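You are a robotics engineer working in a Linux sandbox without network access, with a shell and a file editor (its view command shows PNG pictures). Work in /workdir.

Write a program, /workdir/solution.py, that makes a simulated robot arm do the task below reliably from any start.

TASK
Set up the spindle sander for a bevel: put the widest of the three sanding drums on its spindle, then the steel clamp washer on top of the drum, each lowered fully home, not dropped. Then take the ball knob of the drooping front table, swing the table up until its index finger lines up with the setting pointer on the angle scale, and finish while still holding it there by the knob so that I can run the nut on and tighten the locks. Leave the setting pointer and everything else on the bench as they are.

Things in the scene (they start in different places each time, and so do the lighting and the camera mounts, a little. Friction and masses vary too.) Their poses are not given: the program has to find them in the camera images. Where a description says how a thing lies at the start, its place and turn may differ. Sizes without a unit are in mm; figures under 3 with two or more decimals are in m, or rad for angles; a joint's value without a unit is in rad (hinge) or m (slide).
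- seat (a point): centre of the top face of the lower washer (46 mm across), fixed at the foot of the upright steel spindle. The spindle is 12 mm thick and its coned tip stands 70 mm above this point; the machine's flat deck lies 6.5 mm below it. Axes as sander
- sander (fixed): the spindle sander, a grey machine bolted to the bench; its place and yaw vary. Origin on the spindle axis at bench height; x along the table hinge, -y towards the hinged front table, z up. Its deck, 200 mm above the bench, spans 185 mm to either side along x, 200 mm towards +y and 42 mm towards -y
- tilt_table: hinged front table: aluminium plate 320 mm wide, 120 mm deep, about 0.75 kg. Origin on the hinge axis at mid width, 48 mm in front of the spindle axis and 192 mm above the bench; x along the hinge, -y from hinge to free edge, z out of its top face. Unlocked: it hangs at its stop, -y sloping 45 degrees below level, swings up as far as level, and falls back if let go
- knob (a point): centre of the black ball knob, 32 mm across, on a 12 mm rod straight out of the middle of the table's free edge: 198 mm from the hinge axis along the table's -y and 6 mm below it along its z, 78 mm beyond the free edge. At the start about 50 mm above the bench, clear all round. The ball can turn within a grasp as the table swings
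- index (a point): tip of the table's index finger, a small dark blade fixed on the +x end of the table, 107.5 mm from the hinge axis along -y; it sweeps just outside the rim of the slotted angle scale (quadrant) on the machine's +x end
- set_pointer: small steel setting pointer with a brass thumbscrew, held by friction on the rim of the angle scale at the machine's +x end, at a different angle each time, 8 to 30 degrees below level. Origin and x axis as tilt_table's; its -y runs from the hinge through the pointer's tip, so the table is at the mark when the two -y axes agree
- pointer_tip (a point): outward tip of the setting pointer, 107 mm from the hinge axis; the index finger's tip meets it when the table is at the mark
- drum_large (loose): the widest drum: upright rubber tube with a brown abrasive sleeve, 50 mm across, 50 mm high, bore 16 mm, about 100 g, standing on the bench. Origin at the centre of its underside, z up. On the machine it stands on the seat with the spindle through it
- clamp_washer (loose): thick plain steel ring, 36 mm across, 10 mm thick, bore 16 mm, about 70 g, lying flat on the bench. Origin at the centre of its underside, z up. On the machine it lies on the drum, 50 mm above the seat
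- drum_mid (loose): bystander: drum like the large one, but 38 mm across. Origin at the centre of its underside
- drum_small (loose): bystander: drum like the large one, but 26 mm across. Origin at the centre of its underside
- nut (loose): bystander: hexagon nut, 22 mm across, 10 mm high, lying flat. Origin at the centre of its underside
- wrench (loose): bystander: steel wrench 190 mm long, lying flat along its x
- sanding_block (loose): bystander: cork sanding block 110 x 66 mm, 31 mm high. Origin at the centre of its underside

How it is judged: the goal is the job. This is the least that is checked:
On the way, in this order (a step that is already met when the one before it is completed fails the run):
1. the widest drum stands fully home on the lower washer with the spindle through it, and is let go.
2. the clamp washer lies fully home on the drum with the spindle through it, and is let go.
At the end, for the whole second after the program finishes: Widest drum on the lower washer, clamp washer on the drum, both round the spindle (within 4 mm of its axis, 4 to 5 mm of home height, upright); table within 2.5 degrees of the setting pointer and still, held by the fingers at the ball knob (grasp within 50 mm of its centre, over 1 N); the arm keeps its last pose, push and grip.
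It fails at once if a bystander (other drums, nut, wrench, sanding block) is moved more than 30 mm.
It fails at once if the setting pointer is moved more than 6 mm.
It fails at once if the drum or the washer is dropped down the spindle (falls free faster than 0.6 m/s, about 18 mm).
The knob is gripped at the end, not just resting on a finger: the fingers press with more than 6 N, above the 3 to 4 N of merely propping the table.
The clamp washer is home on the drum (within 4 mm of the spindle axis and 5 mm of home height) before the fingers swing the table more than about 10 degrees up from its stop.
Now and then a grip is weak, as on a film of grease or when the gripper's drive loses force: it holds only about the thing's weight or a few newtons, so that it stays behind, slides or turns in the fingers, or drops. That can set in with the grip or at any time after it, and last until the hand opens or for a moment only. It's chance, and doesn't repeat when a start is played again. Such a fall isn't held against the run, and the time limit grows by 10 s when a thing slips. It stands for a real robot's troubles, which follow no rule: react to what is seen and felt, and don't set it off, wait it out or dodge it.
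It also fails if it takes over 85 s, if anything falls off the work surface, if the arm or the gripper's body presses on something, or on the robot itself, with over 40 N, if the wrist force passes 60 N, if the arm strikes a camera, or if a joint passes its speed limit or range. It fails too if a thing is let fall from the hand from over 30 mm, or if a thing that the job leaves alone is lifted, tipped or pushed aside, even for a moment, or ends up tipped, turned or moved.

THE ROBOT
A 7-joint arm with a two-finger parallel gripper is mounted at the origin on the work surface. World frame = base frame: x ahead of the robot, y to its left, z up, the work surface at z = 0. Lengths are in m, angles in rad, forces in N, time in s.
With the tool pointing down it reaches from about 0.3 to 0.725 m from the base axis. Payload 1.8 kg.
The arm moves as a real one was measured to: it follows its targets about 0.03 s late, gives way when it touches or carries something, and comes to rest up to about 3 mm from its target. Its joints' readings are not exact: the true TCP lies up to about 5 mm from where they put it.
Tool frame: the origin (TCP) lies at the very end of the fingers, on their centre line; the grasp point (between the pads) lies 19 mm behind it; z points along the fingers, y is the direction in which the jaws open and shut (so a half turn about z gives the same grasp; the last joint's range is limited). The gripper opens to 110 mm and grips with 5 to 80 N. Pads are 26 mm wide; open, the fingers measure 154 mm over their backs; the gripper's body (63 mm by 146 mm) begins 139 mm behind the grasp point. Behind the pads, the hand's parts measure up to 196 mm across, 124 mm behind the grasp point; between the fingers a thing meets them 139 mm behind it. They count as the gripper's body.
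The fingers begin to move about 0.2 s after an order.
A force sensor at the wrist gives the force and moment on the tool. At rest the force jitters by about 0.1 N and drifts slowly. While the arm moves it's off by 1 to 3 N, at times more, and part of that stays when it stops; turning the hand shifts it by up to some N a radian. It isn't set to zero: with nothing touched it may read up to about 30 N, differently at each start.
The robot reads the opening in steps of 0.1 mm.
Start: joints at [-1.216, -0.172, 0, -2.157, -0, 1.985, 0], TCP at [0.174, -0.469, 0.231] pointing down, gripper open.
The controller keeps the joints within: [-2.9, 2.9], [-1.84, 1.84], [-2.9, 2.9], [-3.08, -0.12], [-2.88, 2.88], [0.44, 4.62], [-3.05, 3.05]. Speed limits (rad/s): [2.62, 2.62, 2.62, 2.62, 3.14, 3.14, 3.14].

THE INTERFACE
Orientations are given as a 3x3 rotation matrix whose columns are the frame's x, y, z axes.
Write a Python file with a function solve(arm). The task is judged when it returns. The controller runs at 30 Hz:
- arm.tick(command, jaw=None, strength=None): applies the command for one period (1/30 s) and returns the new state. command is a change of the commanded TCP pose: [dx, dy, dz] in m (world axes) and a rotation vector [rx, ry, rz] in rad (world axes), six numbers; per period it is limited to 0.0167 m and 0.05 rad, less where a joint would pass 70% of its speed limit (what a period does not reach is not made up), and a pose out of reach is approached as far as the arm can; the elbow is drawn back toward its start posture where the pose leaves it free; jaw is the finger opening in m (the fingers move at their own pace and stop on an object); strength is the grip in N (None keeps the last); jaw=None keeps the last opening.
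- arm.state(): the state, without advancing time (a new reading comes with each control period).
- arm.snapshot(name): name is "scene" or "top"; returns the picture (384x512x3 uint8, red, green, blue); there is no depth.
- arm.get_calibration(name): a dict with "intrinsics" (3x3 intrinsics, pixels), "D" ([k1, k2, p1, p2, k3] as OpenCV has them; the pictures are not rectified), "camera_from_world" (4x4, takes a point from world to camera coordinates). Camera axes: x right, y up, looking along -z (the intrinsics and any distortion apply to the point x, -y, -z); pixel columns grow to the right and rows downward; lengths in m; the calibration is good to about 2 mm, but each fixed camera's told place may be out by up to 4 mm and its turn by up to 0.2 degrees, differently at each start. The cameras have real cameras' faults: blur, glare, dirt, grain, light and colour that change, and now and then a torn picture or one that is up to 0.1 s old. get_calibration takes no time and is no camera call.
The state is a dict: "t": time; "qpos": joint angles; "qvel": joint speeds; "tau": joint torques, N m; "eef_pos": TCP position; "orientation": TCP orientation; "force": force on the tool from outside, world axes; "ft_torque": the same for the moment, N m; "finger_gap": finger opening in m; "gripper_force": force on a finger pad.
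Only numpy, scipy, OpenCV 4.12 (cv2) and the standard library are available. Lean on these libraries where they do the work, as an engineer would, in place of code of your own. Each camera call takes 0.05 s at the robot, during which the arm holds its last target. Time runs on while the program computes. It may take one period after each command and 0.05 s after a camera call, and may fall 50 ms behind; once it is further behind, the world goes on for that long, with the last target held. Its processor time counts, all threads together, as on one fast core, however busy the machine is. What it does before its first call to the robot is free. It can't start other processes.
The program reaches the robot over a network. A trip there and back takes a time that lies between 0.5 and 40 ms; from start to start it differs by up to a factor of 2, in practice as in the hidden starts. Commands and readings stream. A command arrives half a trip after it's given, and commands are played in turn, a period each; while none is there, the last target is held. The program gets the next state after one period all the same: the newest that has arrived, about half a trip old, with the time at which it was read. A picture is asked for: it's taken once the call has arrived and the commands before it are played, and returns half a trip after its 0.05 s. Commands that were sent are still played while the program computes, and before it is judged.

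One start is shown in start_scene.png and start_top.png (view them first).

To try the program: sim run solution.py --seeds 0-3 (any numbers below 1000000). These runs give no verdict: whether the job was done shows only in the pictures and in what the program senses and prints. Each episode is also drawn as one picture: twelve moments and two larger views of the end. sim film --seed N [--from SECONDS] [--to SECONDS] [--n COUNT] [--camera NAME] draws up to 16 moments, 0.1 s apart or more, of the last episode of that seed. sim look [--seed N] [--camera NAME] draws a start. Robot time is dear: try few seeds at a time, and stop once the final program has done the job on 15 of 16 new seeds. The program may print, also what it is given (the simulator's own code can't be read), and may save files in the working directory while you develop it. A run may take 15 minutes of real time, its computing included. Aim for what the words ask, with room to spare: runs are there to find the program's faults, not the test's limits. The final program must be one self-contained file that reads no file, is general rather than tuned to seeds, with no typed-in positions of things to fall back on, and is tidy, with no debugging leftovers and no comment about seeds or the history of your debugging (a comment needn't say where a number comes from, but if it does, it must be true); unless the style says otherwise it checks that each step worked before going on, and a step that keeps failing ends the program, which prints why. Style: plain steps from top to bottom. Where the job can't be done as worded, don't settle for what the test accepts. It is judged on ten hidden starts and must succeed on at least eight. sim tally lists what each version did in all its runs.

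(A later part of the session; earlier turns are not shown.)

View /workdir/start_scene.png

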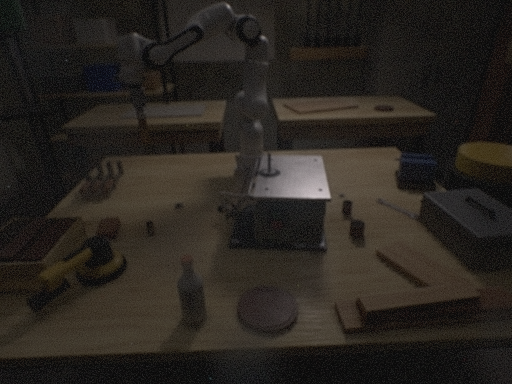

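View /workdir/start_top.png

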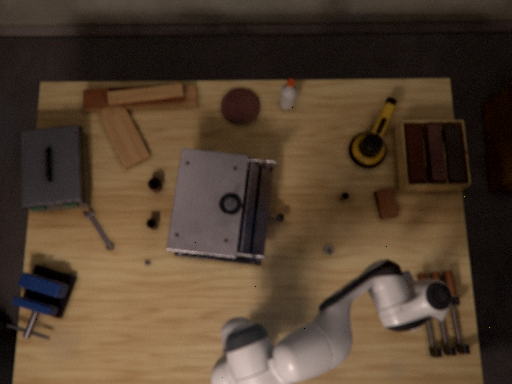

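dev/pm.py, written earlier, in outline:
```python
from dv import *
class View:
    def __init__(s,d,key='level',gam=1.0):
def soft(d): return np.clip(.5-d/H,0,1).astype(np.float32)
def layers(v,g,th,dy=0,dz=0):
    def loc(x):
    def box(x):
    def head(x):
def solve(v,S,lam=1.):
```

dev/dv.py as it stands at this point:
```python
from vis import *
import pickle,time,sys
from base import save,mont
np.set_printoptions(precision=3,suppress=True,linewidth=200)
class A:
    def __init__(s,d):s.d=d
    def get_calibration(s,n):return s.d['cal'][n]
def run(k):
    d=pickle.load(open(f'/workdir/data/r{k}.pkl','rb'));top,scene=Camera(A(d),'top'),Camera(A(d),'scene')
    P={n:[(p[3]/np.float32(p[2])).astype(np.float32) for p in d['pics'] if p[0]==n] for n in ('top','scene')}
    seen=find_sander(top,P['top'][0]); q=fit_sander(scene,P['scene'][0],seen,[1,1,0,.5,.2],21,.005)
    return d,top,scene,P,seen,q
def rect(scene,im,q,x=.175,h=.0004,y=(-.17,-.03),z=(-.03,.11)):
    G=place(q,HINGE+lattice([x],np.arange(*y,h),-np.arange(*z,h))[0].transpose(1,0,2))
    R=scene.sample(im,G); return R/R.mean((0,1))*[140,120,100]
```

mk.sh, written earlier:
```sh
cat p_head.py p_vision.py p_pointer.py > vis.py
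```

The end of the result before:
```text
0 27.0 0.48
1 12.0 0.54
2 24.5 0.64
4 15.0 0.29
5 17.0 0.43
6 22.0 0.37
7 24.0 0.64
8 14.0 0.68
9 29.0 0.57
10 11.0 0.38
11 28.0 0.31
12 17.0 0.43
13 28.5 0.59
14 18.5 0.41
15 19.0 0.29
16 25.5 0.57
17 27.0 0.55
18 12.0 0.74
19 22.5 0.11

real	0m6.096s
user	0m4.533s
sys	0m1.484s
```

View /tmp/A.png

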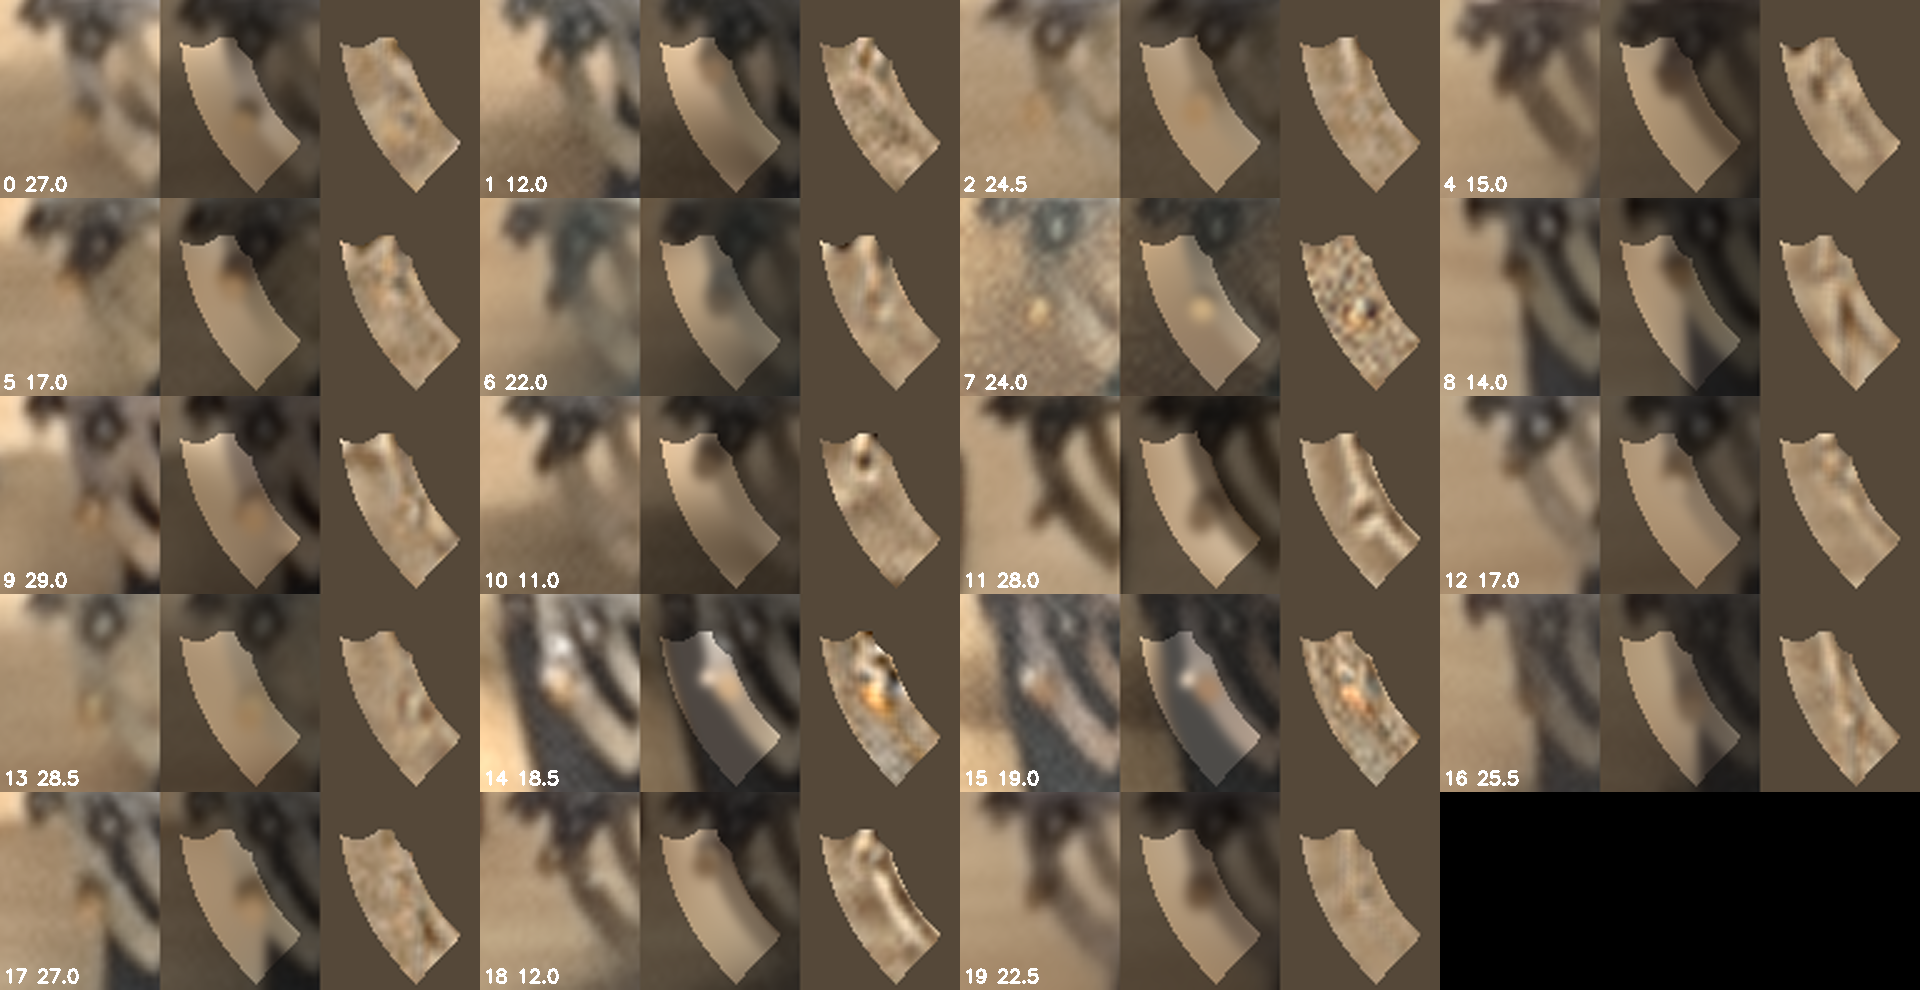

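```bash
cd /workdir/dev; cat > pj.py <<'E'
from pm import *
import scipy.sparse as sp
gam=float(sys.argv[1]);dx=float(sys.argv[2])
D=pickle.load(open('D.pkl','rb'));V={k:View(d,gam=gam) for k,d in D.items()}
T=np.array(pickle.load(open('T0.pkl','rb')))
names=[n for n in G0 if n not in('aend','off')]
g0=dict(G0)
for n in('xb','xt','xh0','xh1'):g0[n]+=dx
T[:,0]-=dx*.35;T[:,2]=0
Vs=list(V.values());n=len(names)
def res1(v,g,t):
    g=dict(g);g['sig']*=np.exp(t[2]*.1)
    return solve(v,layers(v,g,t[0],t[1]))[1]
g=dict(g0);lam=1e-2
for it in range(14):
    JJ=np.zeros((n+3*len(Vs),)*2);Jr=np.zeros(len(JJ));cost=0
    for i,v in enumerate(Vs):
        r=res1(v,g,T[i]);w=1/(r.std()*np.sqrt(20));J=[];cost+=np.log(r.std())
        for nm in names:
            a,b=dict(g),dict(g);a[nm]+=.2;b[nm]-=.2;J.append((res1(v,a,T[i])-res1(v,b,T[i]))/.4)
        for j in range(3):
            e=np.eye(3)[j]*.2;J.append((res1(v,g,T[i]+e)-res1(v,g,T[i]-e))/.4)
        J=np.array(J).T*w;idx=np.r_[np.arange(n),n+3*i+np.arange(3)]
        JJ[np.ix_(idx,idx)]+=J.T@J;Jr[idx]+=J.T@r*w
    pr=np.r_[np.full(n,1/6**2),np.tile([0,1/.8**2,1/1.5**2],len(Vs))];x=np.r_[[g[m]-g0[m] for m in names],(T*[0,1,1]).ravel()]
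    st=-np.linalg.solve(JJ+np.diag(pr+.2),Jr+pr*x)
    for j,m in enumerate(names):g[m]+=st[j]
    T+=st[n:].reshape(-1,3)
sd=np.sqrt(np.diag(np.linalg.inv(JJ+np.diag(pr))))
print(gam,dx,'cost',round(cost/len(Vs),4),{m:(round(float(g[m]),1),round(float(s),1)) for m,s in zip(names,sd)});print(T.T.round(1),sd[n::3].round(1))
pickle.dump((g,T),open(f'fit_{gam}_{dx}.pkl','wb'))
if dx==0 and gam==1:show(V,g,[t[:2] for t in T])
E
export OMP_NUM_THREADS=1 OPENBLAS_NUM_THREADS=1; (python3 pj.py 1 0 & python3 pj.py 2.2 0 & python3 pj.py 1 5 & python3 pj.py 1 -4; wait)
```

View /tmp/A.png

```text
1.0 -4.0 cost -3.4061 {'xq': (174.7, 0.4), 'rq': (99.4, 0.2), 'rin': (96.2, 0.3), 'xb': (184.3, 0.5), 'ra': (89.6, 0.2), 'rb': (97.0, 0.9), 'w': (6.4, 0.1), 'xt': (177.2, 0.4), 'wt': (5.7, 0.2), 'xh0': (180.4, 0.6), 'xh1': (192.8, 0.4), 'rt': (97.2, 0.2), 'rho': (4.6, 0.1), 'sig': (2.5, 0.1), 'py': (-128.9, 0.2)}
[[25.8 12.4 25.6 15.7 16.7 22.1 26.1 15.3 28.9  9.9 27.1 15.9 27.9 18.9 20.  23.9 26.6 12.2 23.1]
 [-1.6 -2.   0.9  1.9  0.3  0.8  1.8 -0.1 -0.4 -1.7 -1.3 -2.  -2.6  0.6  0.9 -0.9 -1.  -2.3  0.3]
 [ 3.3 -1.  -0.3  0.2  0.  -0.6  0.4 -0.6 -0.6 -0.7 -0.4  1.6 -0.1  1.6  0.5 -0.6 -0.2 -2.4  0. ]] [0.3 0.2 0.3 0.2 0.2 0.3 0.3 0.2 0.3 0.2 0.2 0.2 0.2 0.2 0.2 0.2 0.2 0.2 0.2]
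1.0 5.0 cost -3.4075 {'xq': (174.6, 0.4), 'rq': (99.5, 0.2), 'rin': (96.1, 0.3), 'xb': (186.1, 0.5), 'ra': (89.6, 0.2), 'rb': (99.8, 0.4), 'w': (6.4, 0.1), 'xt': (178.3, 0.4), 'wt': (5.3, 0.3), 'xh0': (181.5, 0.6), 'xh1': (193.8, 0.4), 'rt': (97.2, 0.2), 'rho': (4.4, 0.1), 'sig': (2.5, 0.1), 'py': (-128.9, 0.2)}
[[25.  11.9 24.8 15.7 16.5 22.  26.9 15.1 28.6  9.6 27.3 15.5 27.6 18.4 19.5 23.6 26.5 11.9 22.9]
 [-1.8 -2.2 -0.4  1.6  0.1  0.7  3.  -0.  -0.4 -2.  -1.2 -2.  -2.9  0.8  0.8 -0.9 -1.  -2.4  0.1]
 [ 3.4 -1.  -0.2  0.5  0.1 -0.8 -0.3 -0.5 -0.8 -0.7 -0.7  1.6 -0.1  1.6  0.7 -0.6 -0.1 -2.4  0.3]] [0.3 0.2 0.3 0.2 0.2 0.3 0.3 0.2 0.2 0.2 0.2 0.2 0.2 0.2 0.2 0.2 0.2 0.2 0.2]
2.2 0.0 cost -3.5634 {'xq': (173.6, 0.4), 'rq': (100.3, 0.2), 'rin': (97.2, 0.3), 'xb': (183.2, 0.5), 'ra': (90.4, 0.2), 'rb': (100.4, 0.3), 'w': (7.6, 0.1), 'xt': (179.9, 0.4), 'wt': (5.9, 0.2), 'xh0': (181.6, 0.5), 'xh1': (193.4, 0.4), 'rt': (97.4, 0.2), 'rho': (4.5, 0.1), 'sig': (2.4, 0.1), 'py': (-130.2, 0.2)}
[[25.7 11.5 26.3 16.5 17.2 22.8 26.5 14.8 28.7 10.5 27.8 15.4 27.6 17.2 18.6 23.6 26.4 12.3 23.5]
 [-1.2 -2.2  1.4  2.5  0.2  0.7  2.2 -0.3 -1.  -1.5 -0.4 -1.1 -2.9 -0.2 -0.7 -1.1 -1.7 -2.7  0.8]
 [ 3.4 -0.8 -0.  -0.6  0.5 -0.9  0.5 -0.3 -1.1 -1.2 -0.4  1.3  0.6 -0.1  0.6 -0.8  0.8 -1.4  0.1]] [0.3 0.2 0.3 0.2 0.3 0.3 0.2 0.2 0.3 0.2 0.2 0.2 0.2 0.2 0.2 0.2 0.2 0.2 0.2]
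1.0 0.0 cost -3.4061 {'xq': (174.5, 0.4), 'rq': (99.4, 0.2), 'rin': (96.2, 0.3), 'xb': (183.5, 0.5), 'ra': (89.6, 0.2), 'rb': (97.6, 0.8), 'w': (6.6, 0.2), 'xt': (176.5, 0.4), 'wt': (5.8, 0.2), 'xh0': (179.3, 0.6), 'xh1': (192.0, 0.4), 'rt': (97.3, 0.2), 'rho': (4.6, 0.1), 'sig': (2.5, 0.1), 'py': (-128.9, 0.2)}
[[26.  12.6 26.  16.2 16.9 22.3 25.1 15.6 29.2 10.1 27.4 16.1 28.1 19.2 20.3 24.1 26.8 12.4 23.3]
 [-1.4 -1.9  1.6  1.9  0.5  0.9  0.6 -0.  -0.1 -1.6 -1.  -1.7 -2.4  0.6  0.9 -0.8 -1.  -2.   0.4]
 [ 3.1 -1.1 -0.2  0.3 -0.1 -0.6  1.  -0.6 -0.6 -0.7 -0.6  1.4 -0.1  1.6  0.5 -0.6 -0.2 -2.6 -0. ]] [0.3 0.2 0.3 0.2 0.2 0.3 0.3 0.2 0.3 0.2 0.2 0.2 0.2 0.2 0.2 0.3 0.2 0.2 0.2]
```

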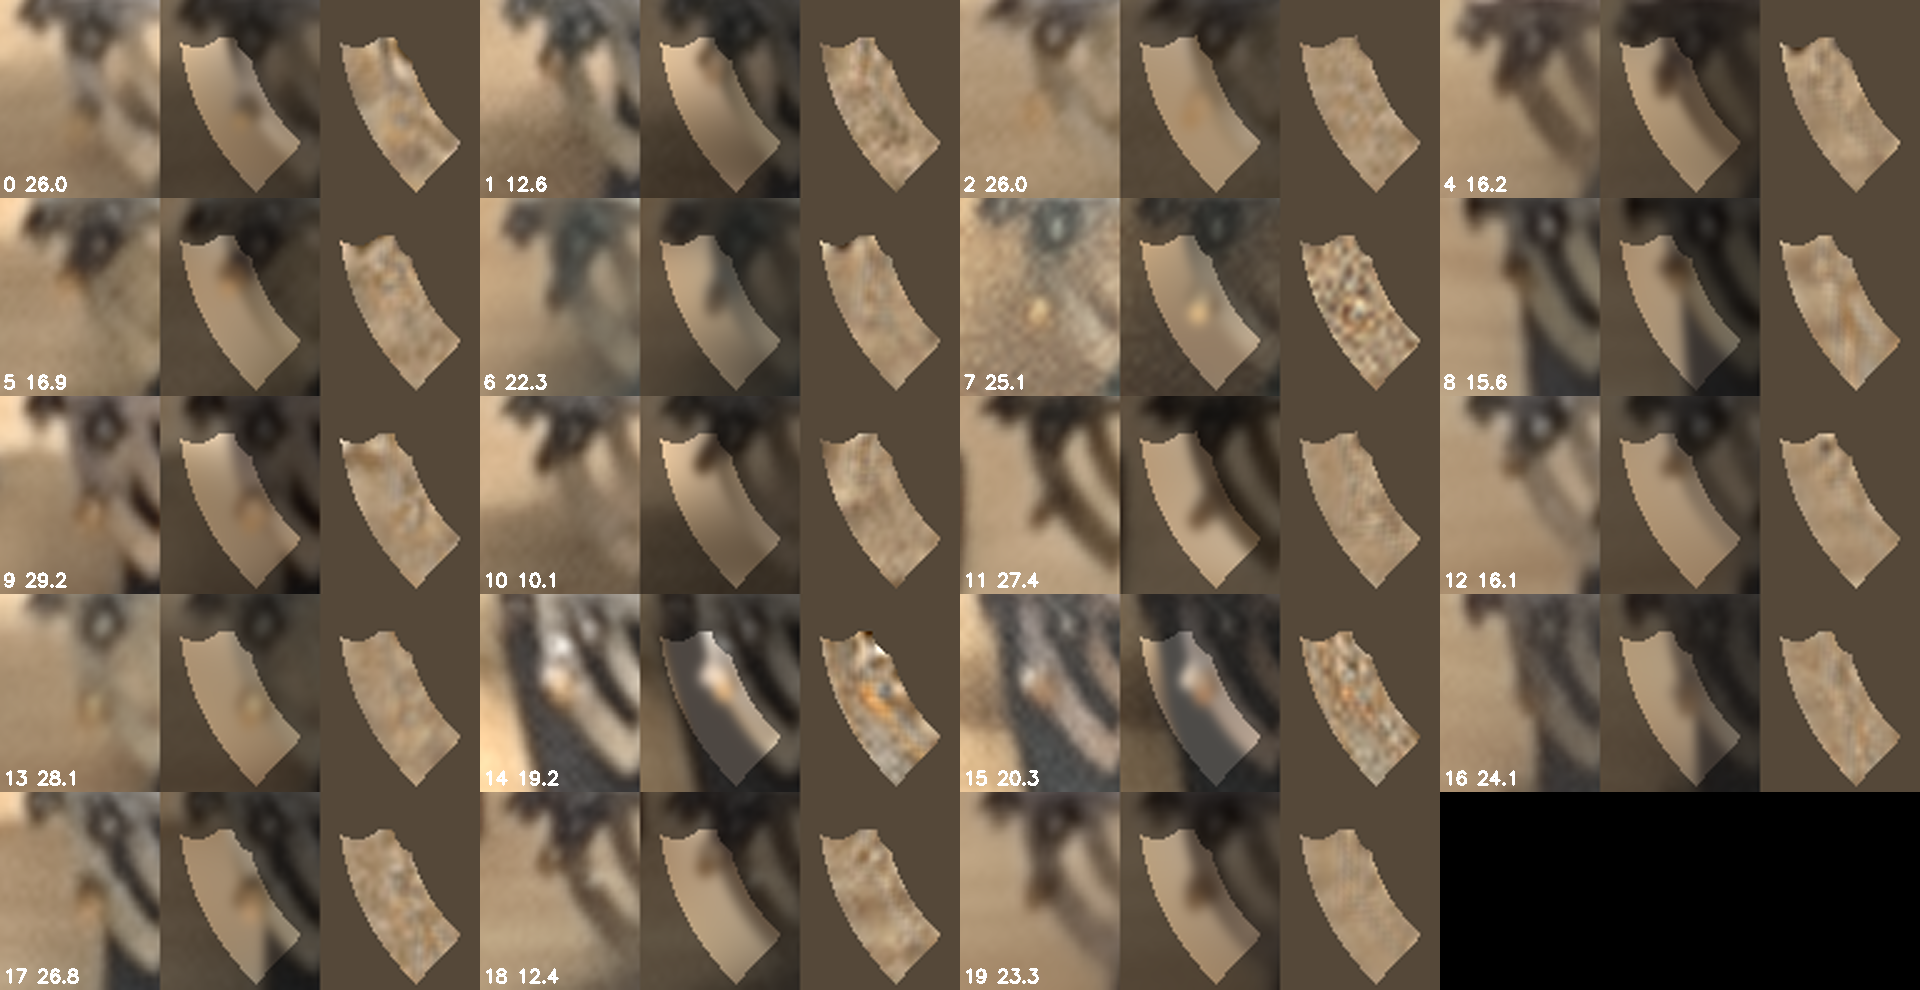

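```bash
cd /workdir/dev; cat > t10.py <<'E'
from pm import *
D=pickle.load(open('D.pkl','rb'));g,T=pickle.load(open('fit_1.0_0.0.pkl','rb'))
rows=[];out=[]
for (k,d),t in zip(D.items(),T):
    if k in(4,5,6):continue
    sc=Camera(A(d),'scene');v=View(d);h=.0002
    R=rect(sc,d['level'],d['q'],x=.19,h=h,y=(-.11,-.06),z=(-.02,.03)).mean(2).astype(np.float32)
    L=np.log(R+5);S=blur(L,8)-blur(L,25);S[:60]=S[-60:]=S[:,:60]=S[:,-60:]=-9
    i,j=np.unravel_index(S.argmax(),S.shape)
    rows.append([k,110-j*.2,-20+i*.2,S.max(),v.sy[10,25],v.sz[10,25],t[1],*(1e3*(d['q']-d['seen']))])
    R=np.repeat(R[...,None],3,2);cv2.circle(R,(j,i),3,(255,0,0));out.append(R)
r=np.array(rows);print(r.round(2));save('A',mont(out,8))
A_=np.c_[np.ones(len(r)),r[:,4]];print(np.linalg.lstsq(A_,r[:,1],rcond=None)[0],r[:,2].mean(),r[:,2].std())
E
python3 t10.py
```

View /tmp/A.png

```text
[[  0.    98.     0.6    0.21   0.29   0.61  -1.38 -17.62  -0.44  -0.35]
 [  1.    72.6   15.2    0.2    0.09   0.55  -1.9    8.53 -10.73   2.02]
 [  2.    77.8    2.2    0.18   0.41   0.55   1.6   -4.31   3.5    2.74]
 [  7.    80.     0.2    0.23   0.19   0.53   0.61 -10.3    6.06  -1.67]
 [  8.    78.6   -0.4    0.33  -0.05   0.5   -0.02  10.08   2.28   0.39]
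 [  9.    98.     1.     0.19   0.07   0.53  -0.12  -6.87  -0.31   1.93]
 [ 10.    95.4   -0.4    0.34   0.3    0.6   -1.55   1.38   2.55  -0.15]
 [ 11.    94.2    1.8    0.24   0.4    0.58  -1.04   2.08  -2.97   0.71]
 [ 12.    78.8   -0.8    0.3    0.16   0.59  -1.68   7.04  -3.25  -0.38]
 [ 13.    76.6    0.6    0.22   0.2    0.53  -2.35  -7.53  -4.28  -0.24]
 [ 14.    92.4   10.6    0.3   -0.18   0.56   0.56   1.54  -2.75   0.04]
 [ 15.    80.     0.     0.26  -0.15   0.57   0.89   4.01  -2.81  -0.07]
 [ 16.    77.4    1.8    0.14  -0.02   0.56  -0.78  13.13   5.71  -0.01]
 [ 17.    76.8    1.8    0.23   0.01   0.56  -0.95  10.31  -8.11   0.23]
 [ 18.    94.     0.     0.28   0.31   0.57  -2.02   7.22  -1.64   0.6 ]
 [ 19.    72.2   14.     0.21   0.22   0.51   0.43 -13.43  -2.68   0.32]]
[82.206 12.08 ] 3.012500000000001 5.0712270457947355
```

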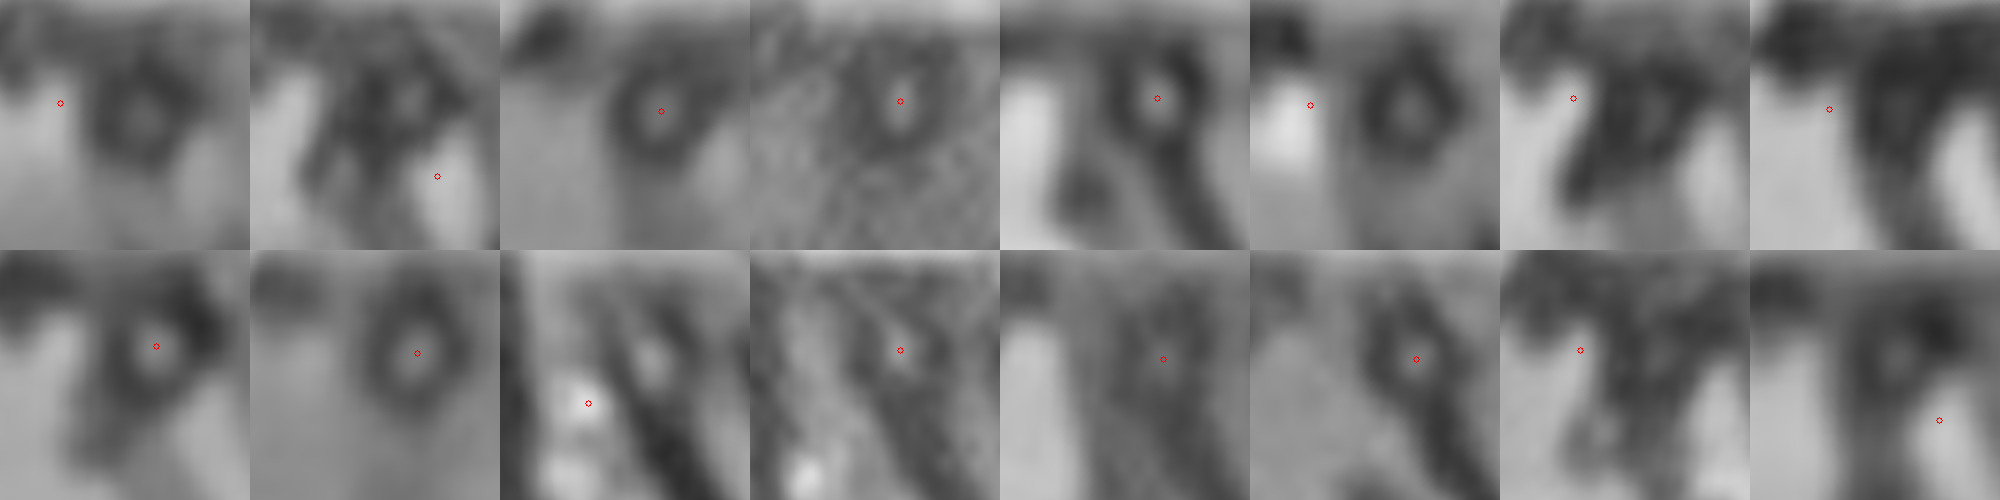

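```bash
cd /workdir/dev; cat > t11.py <<'E'
from dv import *
D=pickle.load(open('D.pkl','rb'));out=[]
for k,d in D.items():
    sc=Camera(A(d),'scene')
    for key in ('level','end'):
        an=np.radians(np.arange(-15,46,.2));r=np.arange(.23,.1,-.0007)
        R=sc.sample(d[key],place(d['q'],on_table(an[:,None],0.,r,.006)));R=R/R.mean((0,1))*[150,125,100]
        R[75,::6]=R[175,::6]=(0,255,0);cv2.putText(R,'%d'%k,(3,295),0,.6,(255,255,255),2)
        out.append(R)
save('A',mont(out,10))
E
python3 t11.py
```

View /tmp/A.png

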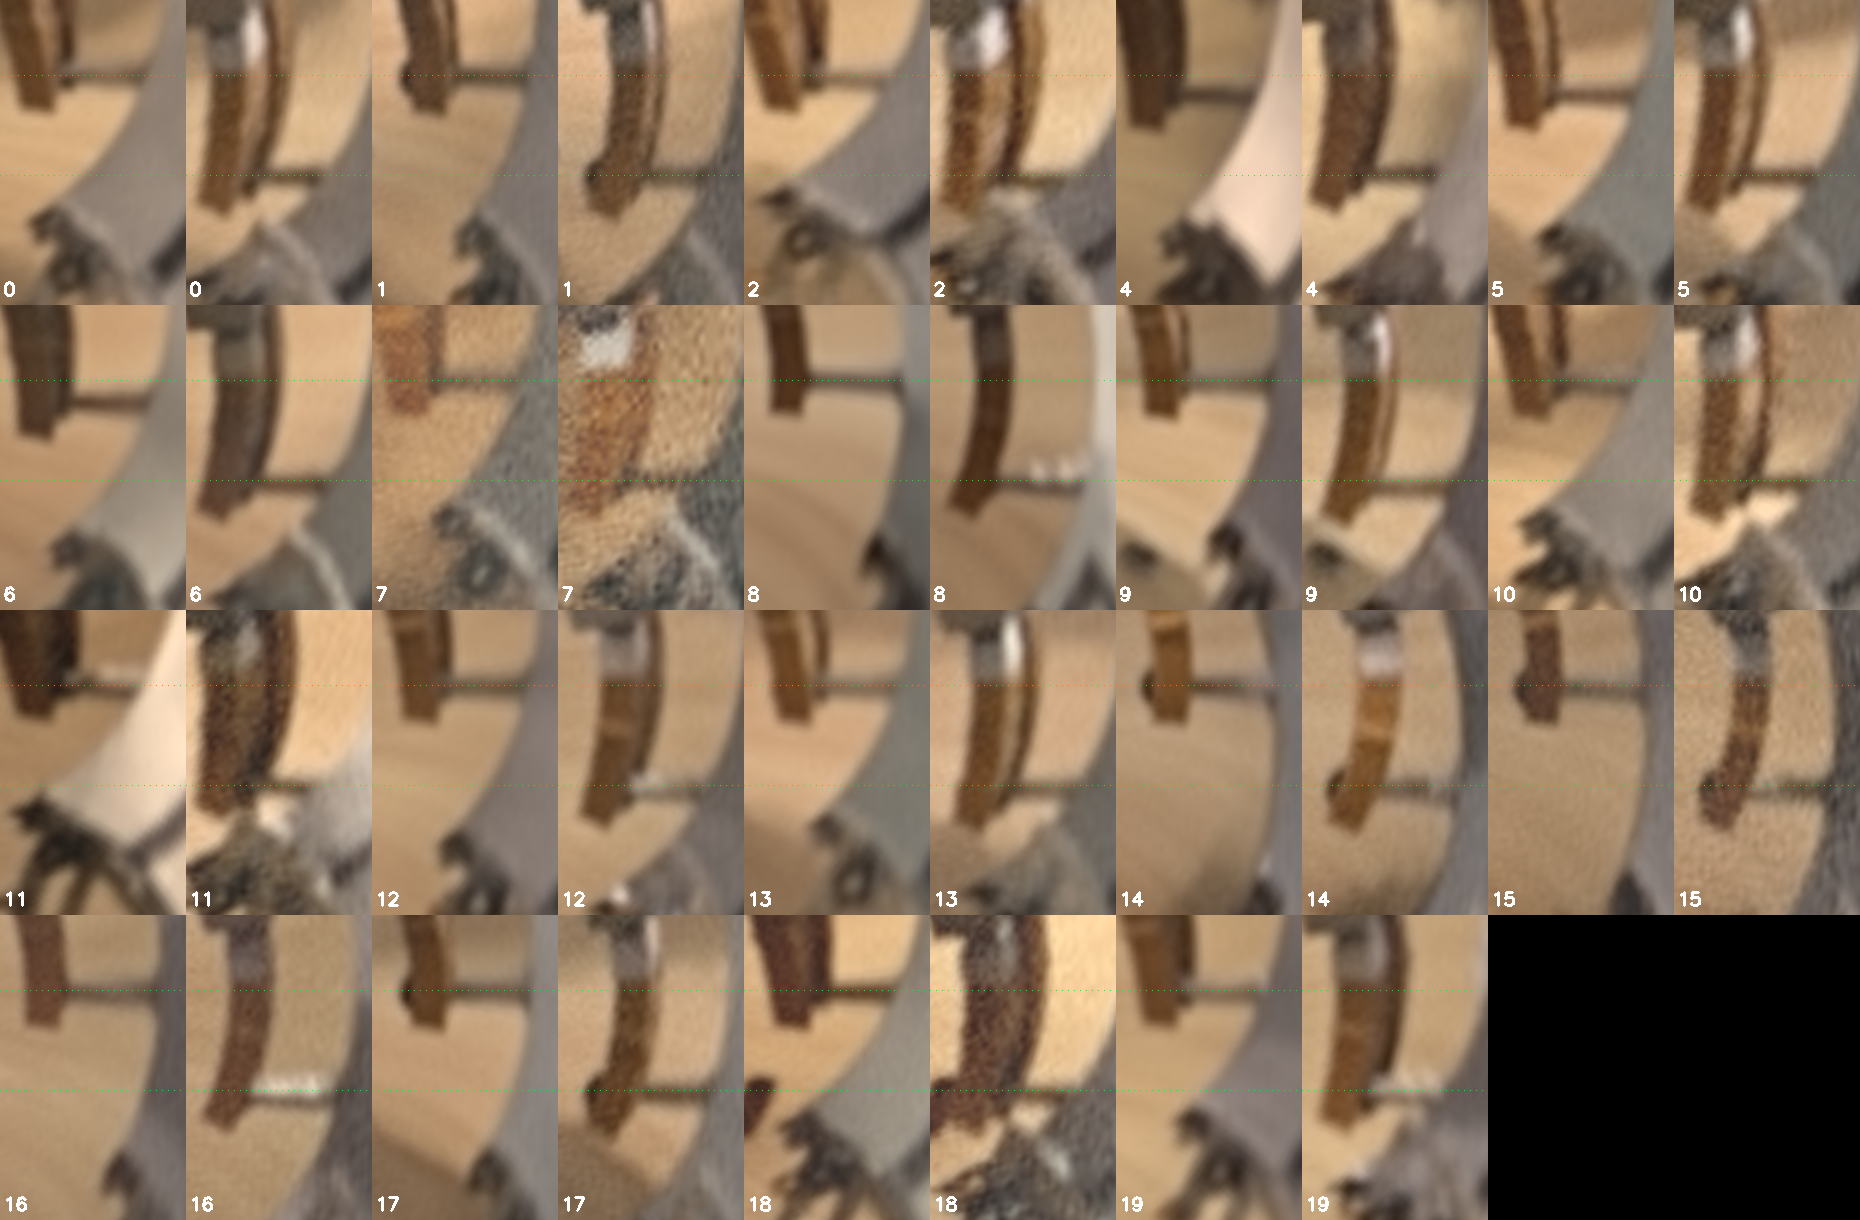

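```bash
cd /workdir/dev; cat > t12.py <<'E'
from pm import *
import copy
D=pickle.load(open('D.pkl','rb'))
XO={0:-2.5,1:4.6,2:-4.4,7:-1.8,8:2,9:-5.8,10:1.1,11:4.6,12:2.4,13:-7.9,14:2.1,15:2,16:4.6,17:3.8,18:.8,19:-3.6}
def aim(sc,im,p,w,stiff):
    light=ndimage.spline_filter(blur(np.log(im.mean(2)+8),.6))
    px=lambda P:sc.project(place(p,P))
    sets=[px(SCREWS),px(SCREWS[:,None]+circle(.016,12)),px(circle(.032,36,DECK)),px(circle(.05,36,DECK)[:22])]
    c=sets[0][:2].mean(0)
    def warp(v,U): return U+v[:2]+(U-c)[...,::-1]*[-1,1]*v[2]*.005
    def cost(v):
        a=[ndimage.map_coordinates(light,np.moveaxis(warp(v,U),-1,0)[::-1],prefilter=False) for U in sets]
        return stiff*v[2]**2-np.r_[a[1].mean(1)-a[0],a[3].mean()-a[2].mean()]@w
    s=np.arange(-5,5.1,.7);st=min(lattice(s,s,[0.]).reshape(-1,3),key=cost)
    v=optimize.minimize(cost,st,method='Nelder-Mead',options=dict(initial_simplex=st+np.r_[np.zeros((1,3)),.5*np.eye(3)],xatol=.01)).x
    s2=copy.copy(sc);s2.project=lambda P:warp(v,sc.project(P));return s2,v
def lock(sc,im,q):
    h=.0002;R=rect(sc,im,q,x=.19,h=h,y=(-.11,-.05),z=(-.025,.025)).mean(2).astype(np.float32)
    L=np.log(R+5);r=radii(60,.2)
    S=match(L,disc(r,3.5,2.4)*.7-disc(r,10,2.4))[100:155,130:195]
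    i,j=np.unravel_index(S.argmax(),S.shape);return 110-(j+130)*.2,-25+(i+100)*.2,S.max()
for name,w,stiff in (('old',0,0),('a',[1,1,0,.5,.2],.003),('b',[1,1,0,0,0],.003),('c',[1,1,0,0,0],.03),('d',[1,.3,0,0,.3],.03),('e',[1,1,0,0,.3],.0005)):
    rows=[]
    for k in XO:
        d=D[k];sc=Camera(A(d),'scene');p=d['seen']+[XO[k]/1e3,0,0];v=View(d)
        if name=='old':s2,p,u=sc,d['q'],np.zeros(3)
        else:s2,u=aim(sc,(d['level']*50+d['start']*24)/74,p,w,stiff)
        rows.append([*lock(s2,d['level'],p),v.sy[10,25],u[2]])
    r=np.array(rows);ok=r[:,2]>.4;A_=np.c_[np.ones(len(r)),r[:,3]];c=np.linalg.lstsq(A_[ok],r[ok,0],rcond=None)[0]
    print(name,ok.sum(),c,'y sd %.2f z %.2f sd %.2f'%((r[:,0]-A_@c)[ok].std(),r[ok,1].mean(),r[ok,1].std()),r[:,1].round(1),r[:,4].round(1))
print(r[:,2].round(2))
E
python3 t12.py
```

```text
old 14 [78.794  2.513] y sd 1.87 z 0.31 sd 2.58 [ 1.4  0.2  2.2  1.6 -2.   0.8  0.4 -5.   5.8 -1.8  1.6  2.8  0.4  1.   1.4 -3.2] [0. 0. 0. 0. 0. 0. 0. 0. 0. 0. 0. 0. 0. 0. 0. 0.]
a 14 [78.612  0.103] y sd 2.05 z -0.46 sd 2.42 [ 0.2  0.8  1.2  1.6 -1.2  0.4 -0.2 -5.  -5.  -1.6  1.6  3.   0.6  1.6  2.2 -3.4] [-0.3 -0.1 -0.8  0.4  0.3 -0.6 -0.5  0.2  0.3  0.2  0.2  0.1 -0.2  0.1 -0.  -0.1]
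b 14 [78.581  0.026] y sd 1.97 z -0.67 sd 2.34 [-0.2  0.4  1.2  1.6 -1.4  0.2 -0.4 -5.  -5.  -1.8  1.4  2.8  0.4  1.2  1.8 -3.6] [-0.5 -0.3 -0.6  0.4  0.1 -0.7 -0.6  0.1  0.1 -0.  -0.  -0.1 -0.2 -0.2 -0.2 -0.2]
c 14 [78.509  0.388] y sd 1.96 z -0.43 sd 2.46 [ 0.2  0.8  1.8  1.2 -1.6  0.8  0.2 -5.  -5.  -1.8  1.4  3.   0.6  1.4  2.  -3.4] [-0.1 -0.1 -0.1  0.1  0.  -0.1 -0.1  0.   0.   0.  -0.  -0.  -0.  -0.  -0.  -0. ]
d 14 [78.662 -0.121] y sd 1.88 z -0.39 sd 2.46 [ 0.2  0.8  1.8  1.4 -1.2  0.8  0.  -5.  -5.  -1.8  1.6  3.   0.8  1.6  2.  -3.4] [-0.1 -0.  -0.1  0.   0.  -0.  -0.1  0.   0.   0.   0.   0.  -0.   0.  -0.  -0. ]
e 14 [78.54   0.019] y sd 2.04 z -0.51 sd 2.37 [-0.2  0.6  1.   2.2 -0.6  0.2 -0.6 -5.  -5.  -1.4  1.8  3.2  0.6  1.4  2.  -3.4] [-0.6 -0.2 -0.9  0.8  0.8 -0.8 -0.7  0.4  0.4  0.3  0.3  0.1 -0.1 -0.  -0.1 -0.1]
[0.76 0.58 0.65 0.39 0.46 0.83 0.61 0.63 0.44 0.55 0.39 0.45 0.54 0.66 0.54 0.6 ]
```

```bash
cd /workdir; mkdir -p data/look; time (for s in $(seq 20 119); do f=$(sim look --seed $s --camera top | awk '{print $2}'); mv $f data/look/$s.png; done); cd dev; sh mk.sh; cat > t13.py <<'E'
from dv import *
cal=pickle.load(open('../data/s5.pkl','rb'));top=Camera(A(cal),'top');rows=[];L={}
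for k in range(20,120):
    im=cv2.imread(f'../data/look/{k}.png')[...,::-1].astype(np.float32)
    try: seen=find_sander(top,im)
    except Failed: print(k,'NO SANDER');continue
    hidden = [place(seen, piece) for piece in MACHINE]
    hidden.append(place([0, 0, -1.216], lattice([-0.1, 0.6], [-0.12, 0.12], [0.2, 0.7]).reshape(-1, 3)))
    dr=Bench(top,im,.045,hidden).drums();w=Bench(top,im,.008,hidden).washer()
    loc=lambda c:tuple((place([0,0,-seen[2]],[*(c-seen[:2]),0])[:2]*1e3).round().astype(int).tolist())
    print(k,round(seen[2],2),[(round(a*1e3),loc(c)) for a,c in dr[:4]],'W',None if w is None else loc(w))
E
python3 t13.py
```

```text
20 0.04 [(44, (-39, -494)), (36, (60, 400)), (23, (43, -461)), (20, (-155, 396))] W (-19, 351)
21 -0.12 [(49, (132, -221)), (41, (144, -326)), (23, (-67, 455)), (20, (-242, 470))] W (-71, 588)
22 -0.05 [(46, (-140, -270)), (34, (-105, 426)), (34, (-74, -320)), (21, (6, 427))] W (-63, -327)
23 -0.13 [(49, (115, -371)), (36, (-28, -399)), (27, (-105, 359)), (26, (-40, -167))] W (-88, 252)
24 -0.09 [(46, (-43, 494)), (35, (-64, 422)), (26, (64, -348)), (22, (-112, -261))] W (-105, -264)
25 -0.23 [(43, (60, -464)), (36, (55, 373)), (28, (-42, -164)), (21, (184, -448))] W (3, 417)
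26 -0.01 [(48, (80, 456)), (36, (6, 427)), (33, (23, 578)), (23, (-9, -291))] W (55, -209)
27 -0.15 [(46, (-1, 259)), (36, (4, 399)), (31, (-48, -177)), (29, (-58, -575))] W (-5, -283)
28 0.06 [(44, (53, -275)), (39, (113, 436)), (24, (58, 518)), (14, (-107, 456))] W (-25, -267)
29 -0.22 [(46, (26, 294)), (39, (44, -393)), (24, (-96, 379))] W (13, -487)
30 -0.02 [(44, (-194, -358)), (35, (-54, 387)), (23, (-14, -155)), (20, (8, -338))] W (38, 370)
31 -0.11 [(45, (-108, 616)), (32, (-113, 494)), (21, (34, -274))] W (33, -351)
32 -0.05 [(46, (105, -212)), (35, (-110, 501)), (29, (-7, 450))] W (-38, -269)
33 -0.19 [(50, (-74, 439)), (38, (6, 368)), (34, (-214, 553)), (22, (65, -343))] W (-112, -257)
34 0.01 [(45, (35, 442)), (31, (-92, -311)), (31, (-71, 506)), (23, (-31, -151))] W (-18, 353)
35 0.11 [(46, (-105, -457)), (34, (123, 352)), (33, (84, 276)), (28, (-57, 398))] W (92, 285)
36 -0.02 [(44, (-197, 281)), (34, (3, -436)), (30, (-4, 336)), (29, (-47, -177))] W (-132, -519)
37 0.04 [(50, (-145, -303)), (41, (-354, 751)), (35, (-169, -373)), (24, (-67, 397))] W None
38 -0.04 [(44, (-14, -373)), (36, (26, 322)), (29, (-40, -152)), (24, (-126, 328))] W (-95, -560)
39 -0.1 [(43, (-79, -520)), (33, (15, 314)), (20, (-65, -443))] W (-229, 224)
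40 -0.25 [(47, (-60, 322)), (36, (-30, -420)), (22, (72, -452))] W (-135, 377)
41 0.06 [(45, (-26, 274)), (40, (-53, 352)), (23, (-48, -528))] W (-129, -365)
42 0.08 [(53, (-273, -260)), (40, (-126, 450)), (27, (-50, -159)), (23, (-54, -299))] W (18, 395)
43 0.03 [(47, (-91, -366)), (38, (133, 581)), (24, (-81, -260)), (16, (-91, 508))] W (11, 547)
44 0.16 [(47, (5, 484)), (34, (128, 403)), (26, (-29, -330))] W (-44, -389)
45 0.02 [(45, (-57, -429)), (38, (-7, -162)), (33, (-102, 519)), (33, (91, 429))] W (99, 437)
46 -0.01 [(48, (-121, 296)), (34, (47, -420)), (33, (-132, 500)), (25, (107, 379))] W (-83, -468)
47 -0.23 [(51, (44, -558)), (34, (-86, 327)), (31, (113, -466)), (17, (-195, 313))] W (4, 288)
48 -0.06 [(44, (62, -259)), (36, (75, -351)), (23, (40, 511))] W (16, 395)
49 -0.06 [(48, (63, -327)), (35, (-22, -302)), (34, (84, 414)), (22, (20, 501))] W (-10, -304)
50 0.11 [(48, (-196, -434)), (41, (-45, 320)), (24, (-135, -520)), (22, (-165, 332))] W (46, 346)
51 -0.17 [(46, (-15, -429)), (34, (-65, 413)), (25, (-171, 419)), (17, (-271, 365))] W (53, -233)
52 -0.19 [(42, (87, -416)), (35, (7, 446)), (20, (14, -379)), (15, (-280, 437))] W (-125, 358)
53 0.07 [(44, (-48, -444)), (36, (-32, 330)), (21, (35, -475)), (20, (-18, -156))] W (53, 258)
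54 0.02 [(48, (-59, 329)), (33, (-12, -367)), (23, (-93, -381))] W (-56, 492)
55 0.0 [(48, (101, -382)), (32, (-80, -398)), (24, (-27, 347)), (21, (-119, 368))] W (-17, 280)
56 -0.04 [(50, (85, 298)), (35, (-28, 334)), (20, (66, -347))] W (-41, -415)
57 -0.04 [(49, (-63, 501)), (36, (-56, -346)), (22, (106, -306)), (17, (26, 315))] W (32, 318)
58 -0.3 [(49, (-42, 373)), (33, (76, -523)), (32, (-167, 411)), (25, (-63, 266))] W (59, -597)
59 -0.08 [(47, (-126, 435)), (39, (-117, -333)), (32, (-217, 590)), (30, (-116, -502))] W (-78, 547)
60 0.11 [(50, (181, 546)), (35, (68, 648)), (33, (-34, -302)), (28, (33, -259))] W (109, 458)
61 0.01 [(46, (60, 298)), (40, (-80, -409)), (27, (-140, 492)), (25, (3, -485))] W (131, 334)
62 -0.09 [(47, (-56, 445)), (37, (-144, 485)), (23, (38, -356)), (18, (-247, 446))] W (0, -256)
63 0.17 [(46, (35, 336)), (37, (-27, 430)), (33, (-172, -350)), (24, (-7, -345))] W (-160, -357)
64 -0.14 [(49, (-82, 392)), (38, (-72, 283)), (33, (-69, -479)), (21, (-15, -418))] W (-65, 293)
65 -0.22 [(53, (72, 325)), (35, (21, -432)), (30, (8, 331)), (22, (-161, 312))] W (207, -319)
66 -0.06 [(50, (-98, -393)), (36, (-21, 297)), (25, (-160, -496)), (22, (-162, -642))] W (-216, 237)
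67 -0.14 [(53, (-46, 480)), (37, (76, -294)), (27, (10, 442)), (19, (-49, -317))] W (-45, -326)
68 -0.07 [(51, (12, -378)), (35, (-107, 355)), (26, (-26, 392)), (13, (-250, 345))] W (-92, -528)
69 -0.14 [(45, (-21, -351)), (38, (-74, 339)), (33, (-137, 509)), (28, (-21, -147))] W (-61, 462)
70 0.14 [(50, (-55, 435)), (41, (-98, 312)), (34, (-91, -413)), (21, (-177, -433))] W (-94, 331)
71 -0.03 [(45, (-12, 412)), (37, (-69, -388)), (22, (122, 357)), (19, (-4, -391))] W (2, -399)
72 -0.27 [(54, (84, -372)), (37, (-210, 271)), (25, (-135, 315)), (21, (-163, -524))] W (-160, -531)
73 0.06 [(49, (87, 265)), (31, (1, -466)), (21, (-120, -415))] W (164, 326)
74 -0.13 [(51, (88, -476)), (34, (93, 340)), (22, (25, 335)), (14, (-146, 331))] W (23, -584)
75 -0.01 [(45, (59, -369)), (38, (-64, 401)), (27, (-40, -169)), (24, (57, 387))] W (15, -466)
76 -0.08 [(52, (18, -337)), (34, (-58, 454)), (27, (102, -375)), (27, (-154, 642))] W (30, 543)
77 -0.18 [(51, (-311, 692)), (48, (50, 412)), (33, (51, 486)), (21, (43, -347))] W (10, -291)
78 0.08 [(46, (49, 359)), (35, (114, 421)), (33, (37, -354)), (23, (-45, -315))] W (47, -364)
79 -0.31 [(47, (-91, 406)), (33, (60, -247)), (29, (-53, -171)), (26, (-314, 608))] W (-268, 572)
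80 -0.05 [(44, (-16, -304)), (32, (-18, -416)), (31, (-41, -156)), (24, (-44, 521))] W (-22, 345)
81 -0.01 [(46, (-65, -460)), (33, (66, -553)), (32, (-45, 446)), (22, (73, 268))] W (-82, 368)
82 0.0 [(48, (-244, -359)), (34, (-28, -159)), (33, (-109, -449)), (23, (9, 317))] W (-154, 400)
83 -0.17 [(52, (25, 441)), (34, (77, -276)), (22, (-41, -268))] W (-212, 453)
84 0.07 [(50, (87, 413)), (39, (1, 467)), (28, (-99, 604)), (23, (-143, -311))] W (-140, -251)
85 -0.03 [(50, (29, -313)), (38, (3, 397)), (35, (-47, -165)), (22, (49, -410))] W (64, 304)
86 -0.1 [(48, (-36, -323)), (41, (16, 305)), (24, (14, -441))] W (-86, 329)
87 -0.07 [(49, (-131, -501)), (38, (4, -440)), (26, (64, 375))] W (-159, 361)
88 -0.02 [(51, (-14, 439)), (40, (-91, -289)), (35, (-25, -318)), (29, (93, 480))] W (-9, -326)
89 -0.28 [(48, (51, -523)), (34, (-80, 318)), (28, (-368, 499)), (23, (21, 290))] W (217, -394)
90 -0.08 [(50, (-22, -281)), (35, (76, -387)), (26, (-3, 441))] W (28, 384)
91 -0.14 [(47, (58, 352)), (35, (135, -328)), (22, (-87, 404))] W (-76, -302)
92 -0.18 [(51, (70, -322)), (34, (-166, 372)), (22, (-77, 345)), (12, (-58, -423))] W (-46, -425)
93 -0.07 [(48, (-85, -278)), (34, (-30, 353)), (22, (73, 422)), (18, (-153, 372))] W (5, -477)
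94 -0.19 [(51, (-49, 307)), (39, (-97, 363)), (23, (70, -447)), (17, (105, -356))] W (112, -361)
95 -0.08 [(46, (-82, 406)), (36, (-48, -333)), (21, (18, -300)), (18, (-132, 570))] W (-136, 512)
96 -0.07 [(59, (-287, 654)), (48, (-29, 281)), (35, (65, -403)), (30, (0, -463))] W (8, -472)
97 0.23 [(48, (61, -433)), (39, (-24, 246)), (23, (-129, -441))] W (61, 364)
98 0.13 [(45, (-20, -297)), (37, (56, 485)), (18, (-48, 545))] W (217, 384)
99 0.14 [(50, (17, 285)), (37, (-149, -428)), (24, (-27, 353)), (24, (-84, -463))] W (-82, -470)
100 -0.22 [(46, (-19, -459)), (39, (-153, 306)), (27, (-74, 307)), (19, (-273, 275))] W (44, -562)
101 -0.28 [(47, (-47, 484)), (33, (-81, 414)), (24, (98, -343)), (21, (-208, 357))] W (-109, -279)
102 0.02 [(40, (-107, -476)), (36, (95, 389)), (22, (-34, 394)), (13, (-173, 471))] W (0, -414)
103 0.09 [(51, (117, 302)), (33, (27, -442)), (26, (-16, -160)), (22, (-56, -476))] W (83, 389)
104 -0.05 [(54, (2, -320)), (38, (-56, 392)), (23, (-73, -424)), (16, (-135, 379))] W (-39, 483)
105 -0.08 [(48, (-135, 314)), (36, (-61, 268)), (31, (-145, -452)), (26, (-174, -550))] W (-136, -461)
106 -0.11 [(46, (-157, 413)), (41, (-87, -427)), (23, (11, 355)), (16, (-83, -310))] W (-78, -315)
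107 0.03 [(49, (-125, -513)), (33, (92, 258)), (24, (-55, 288))] W (4, -352)
108 -0.17 [(53, (-190, 343)), (38, (-89, -361)), (31, (6, -339)), (14, (-72, -579))] W (-46, 319)
109 -0.07 [(45, (-53, 272)), (35, (62, -526)), (23, (-120, 268)), (16, (-197, 255))] W (60, -433)
110 -0.08 [(46, (103, 369)), (33, (-70, -277)), (27, (-142, 412)), (23, (78, -357))] W (-132, 420)
111 0.06 [(49, (-25, 313)), (40, (51, -442)), (39, (80, 491)), (30, (-71, 513))] W (-108, -474)
112 -0.01 [(47, (17, 298)), (34, (-31, -322)), (30, (-73, 570)), (22, (39, 483))] W (-87, -370)
113 -0.07 [(45, (109, 374)), (34, (93, 537)), (24, (-24, -311)), (12, (62, -274))] W (69, -281)
114 -0.0 [(51, (-143, -408)), (35, (-14, 395)), (26, (60, -359))] W (78, 491)
115 0.06 [(49, (3, 331)), (40, (-76, -356)), (29, (68, -342)), (27, (58, 590))] W (17, 444)
116 0.14 [(49, (-142, -523)), (41, (102, 354)), (28, (156, 250))] W (9, -473)
117 -0.11 [(49, (-21, 323)), (32, (-27, -343)), (26, (-65, 456)), (23, (-39, -160))] W (-174, -286)
118 -0.19 [(54, (-151, 463)), (35, (-78, -466)), (25, (-167, 331))] W (-33, -413)
119 -0.3 [(46, (-102, 338)), (32, (-22, -345)), (21, (80, -327)), (20, (-52, 494))] W (-46, 504)

real	7m10.595s
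user	0m4.140s
sys	0m1.298s
```

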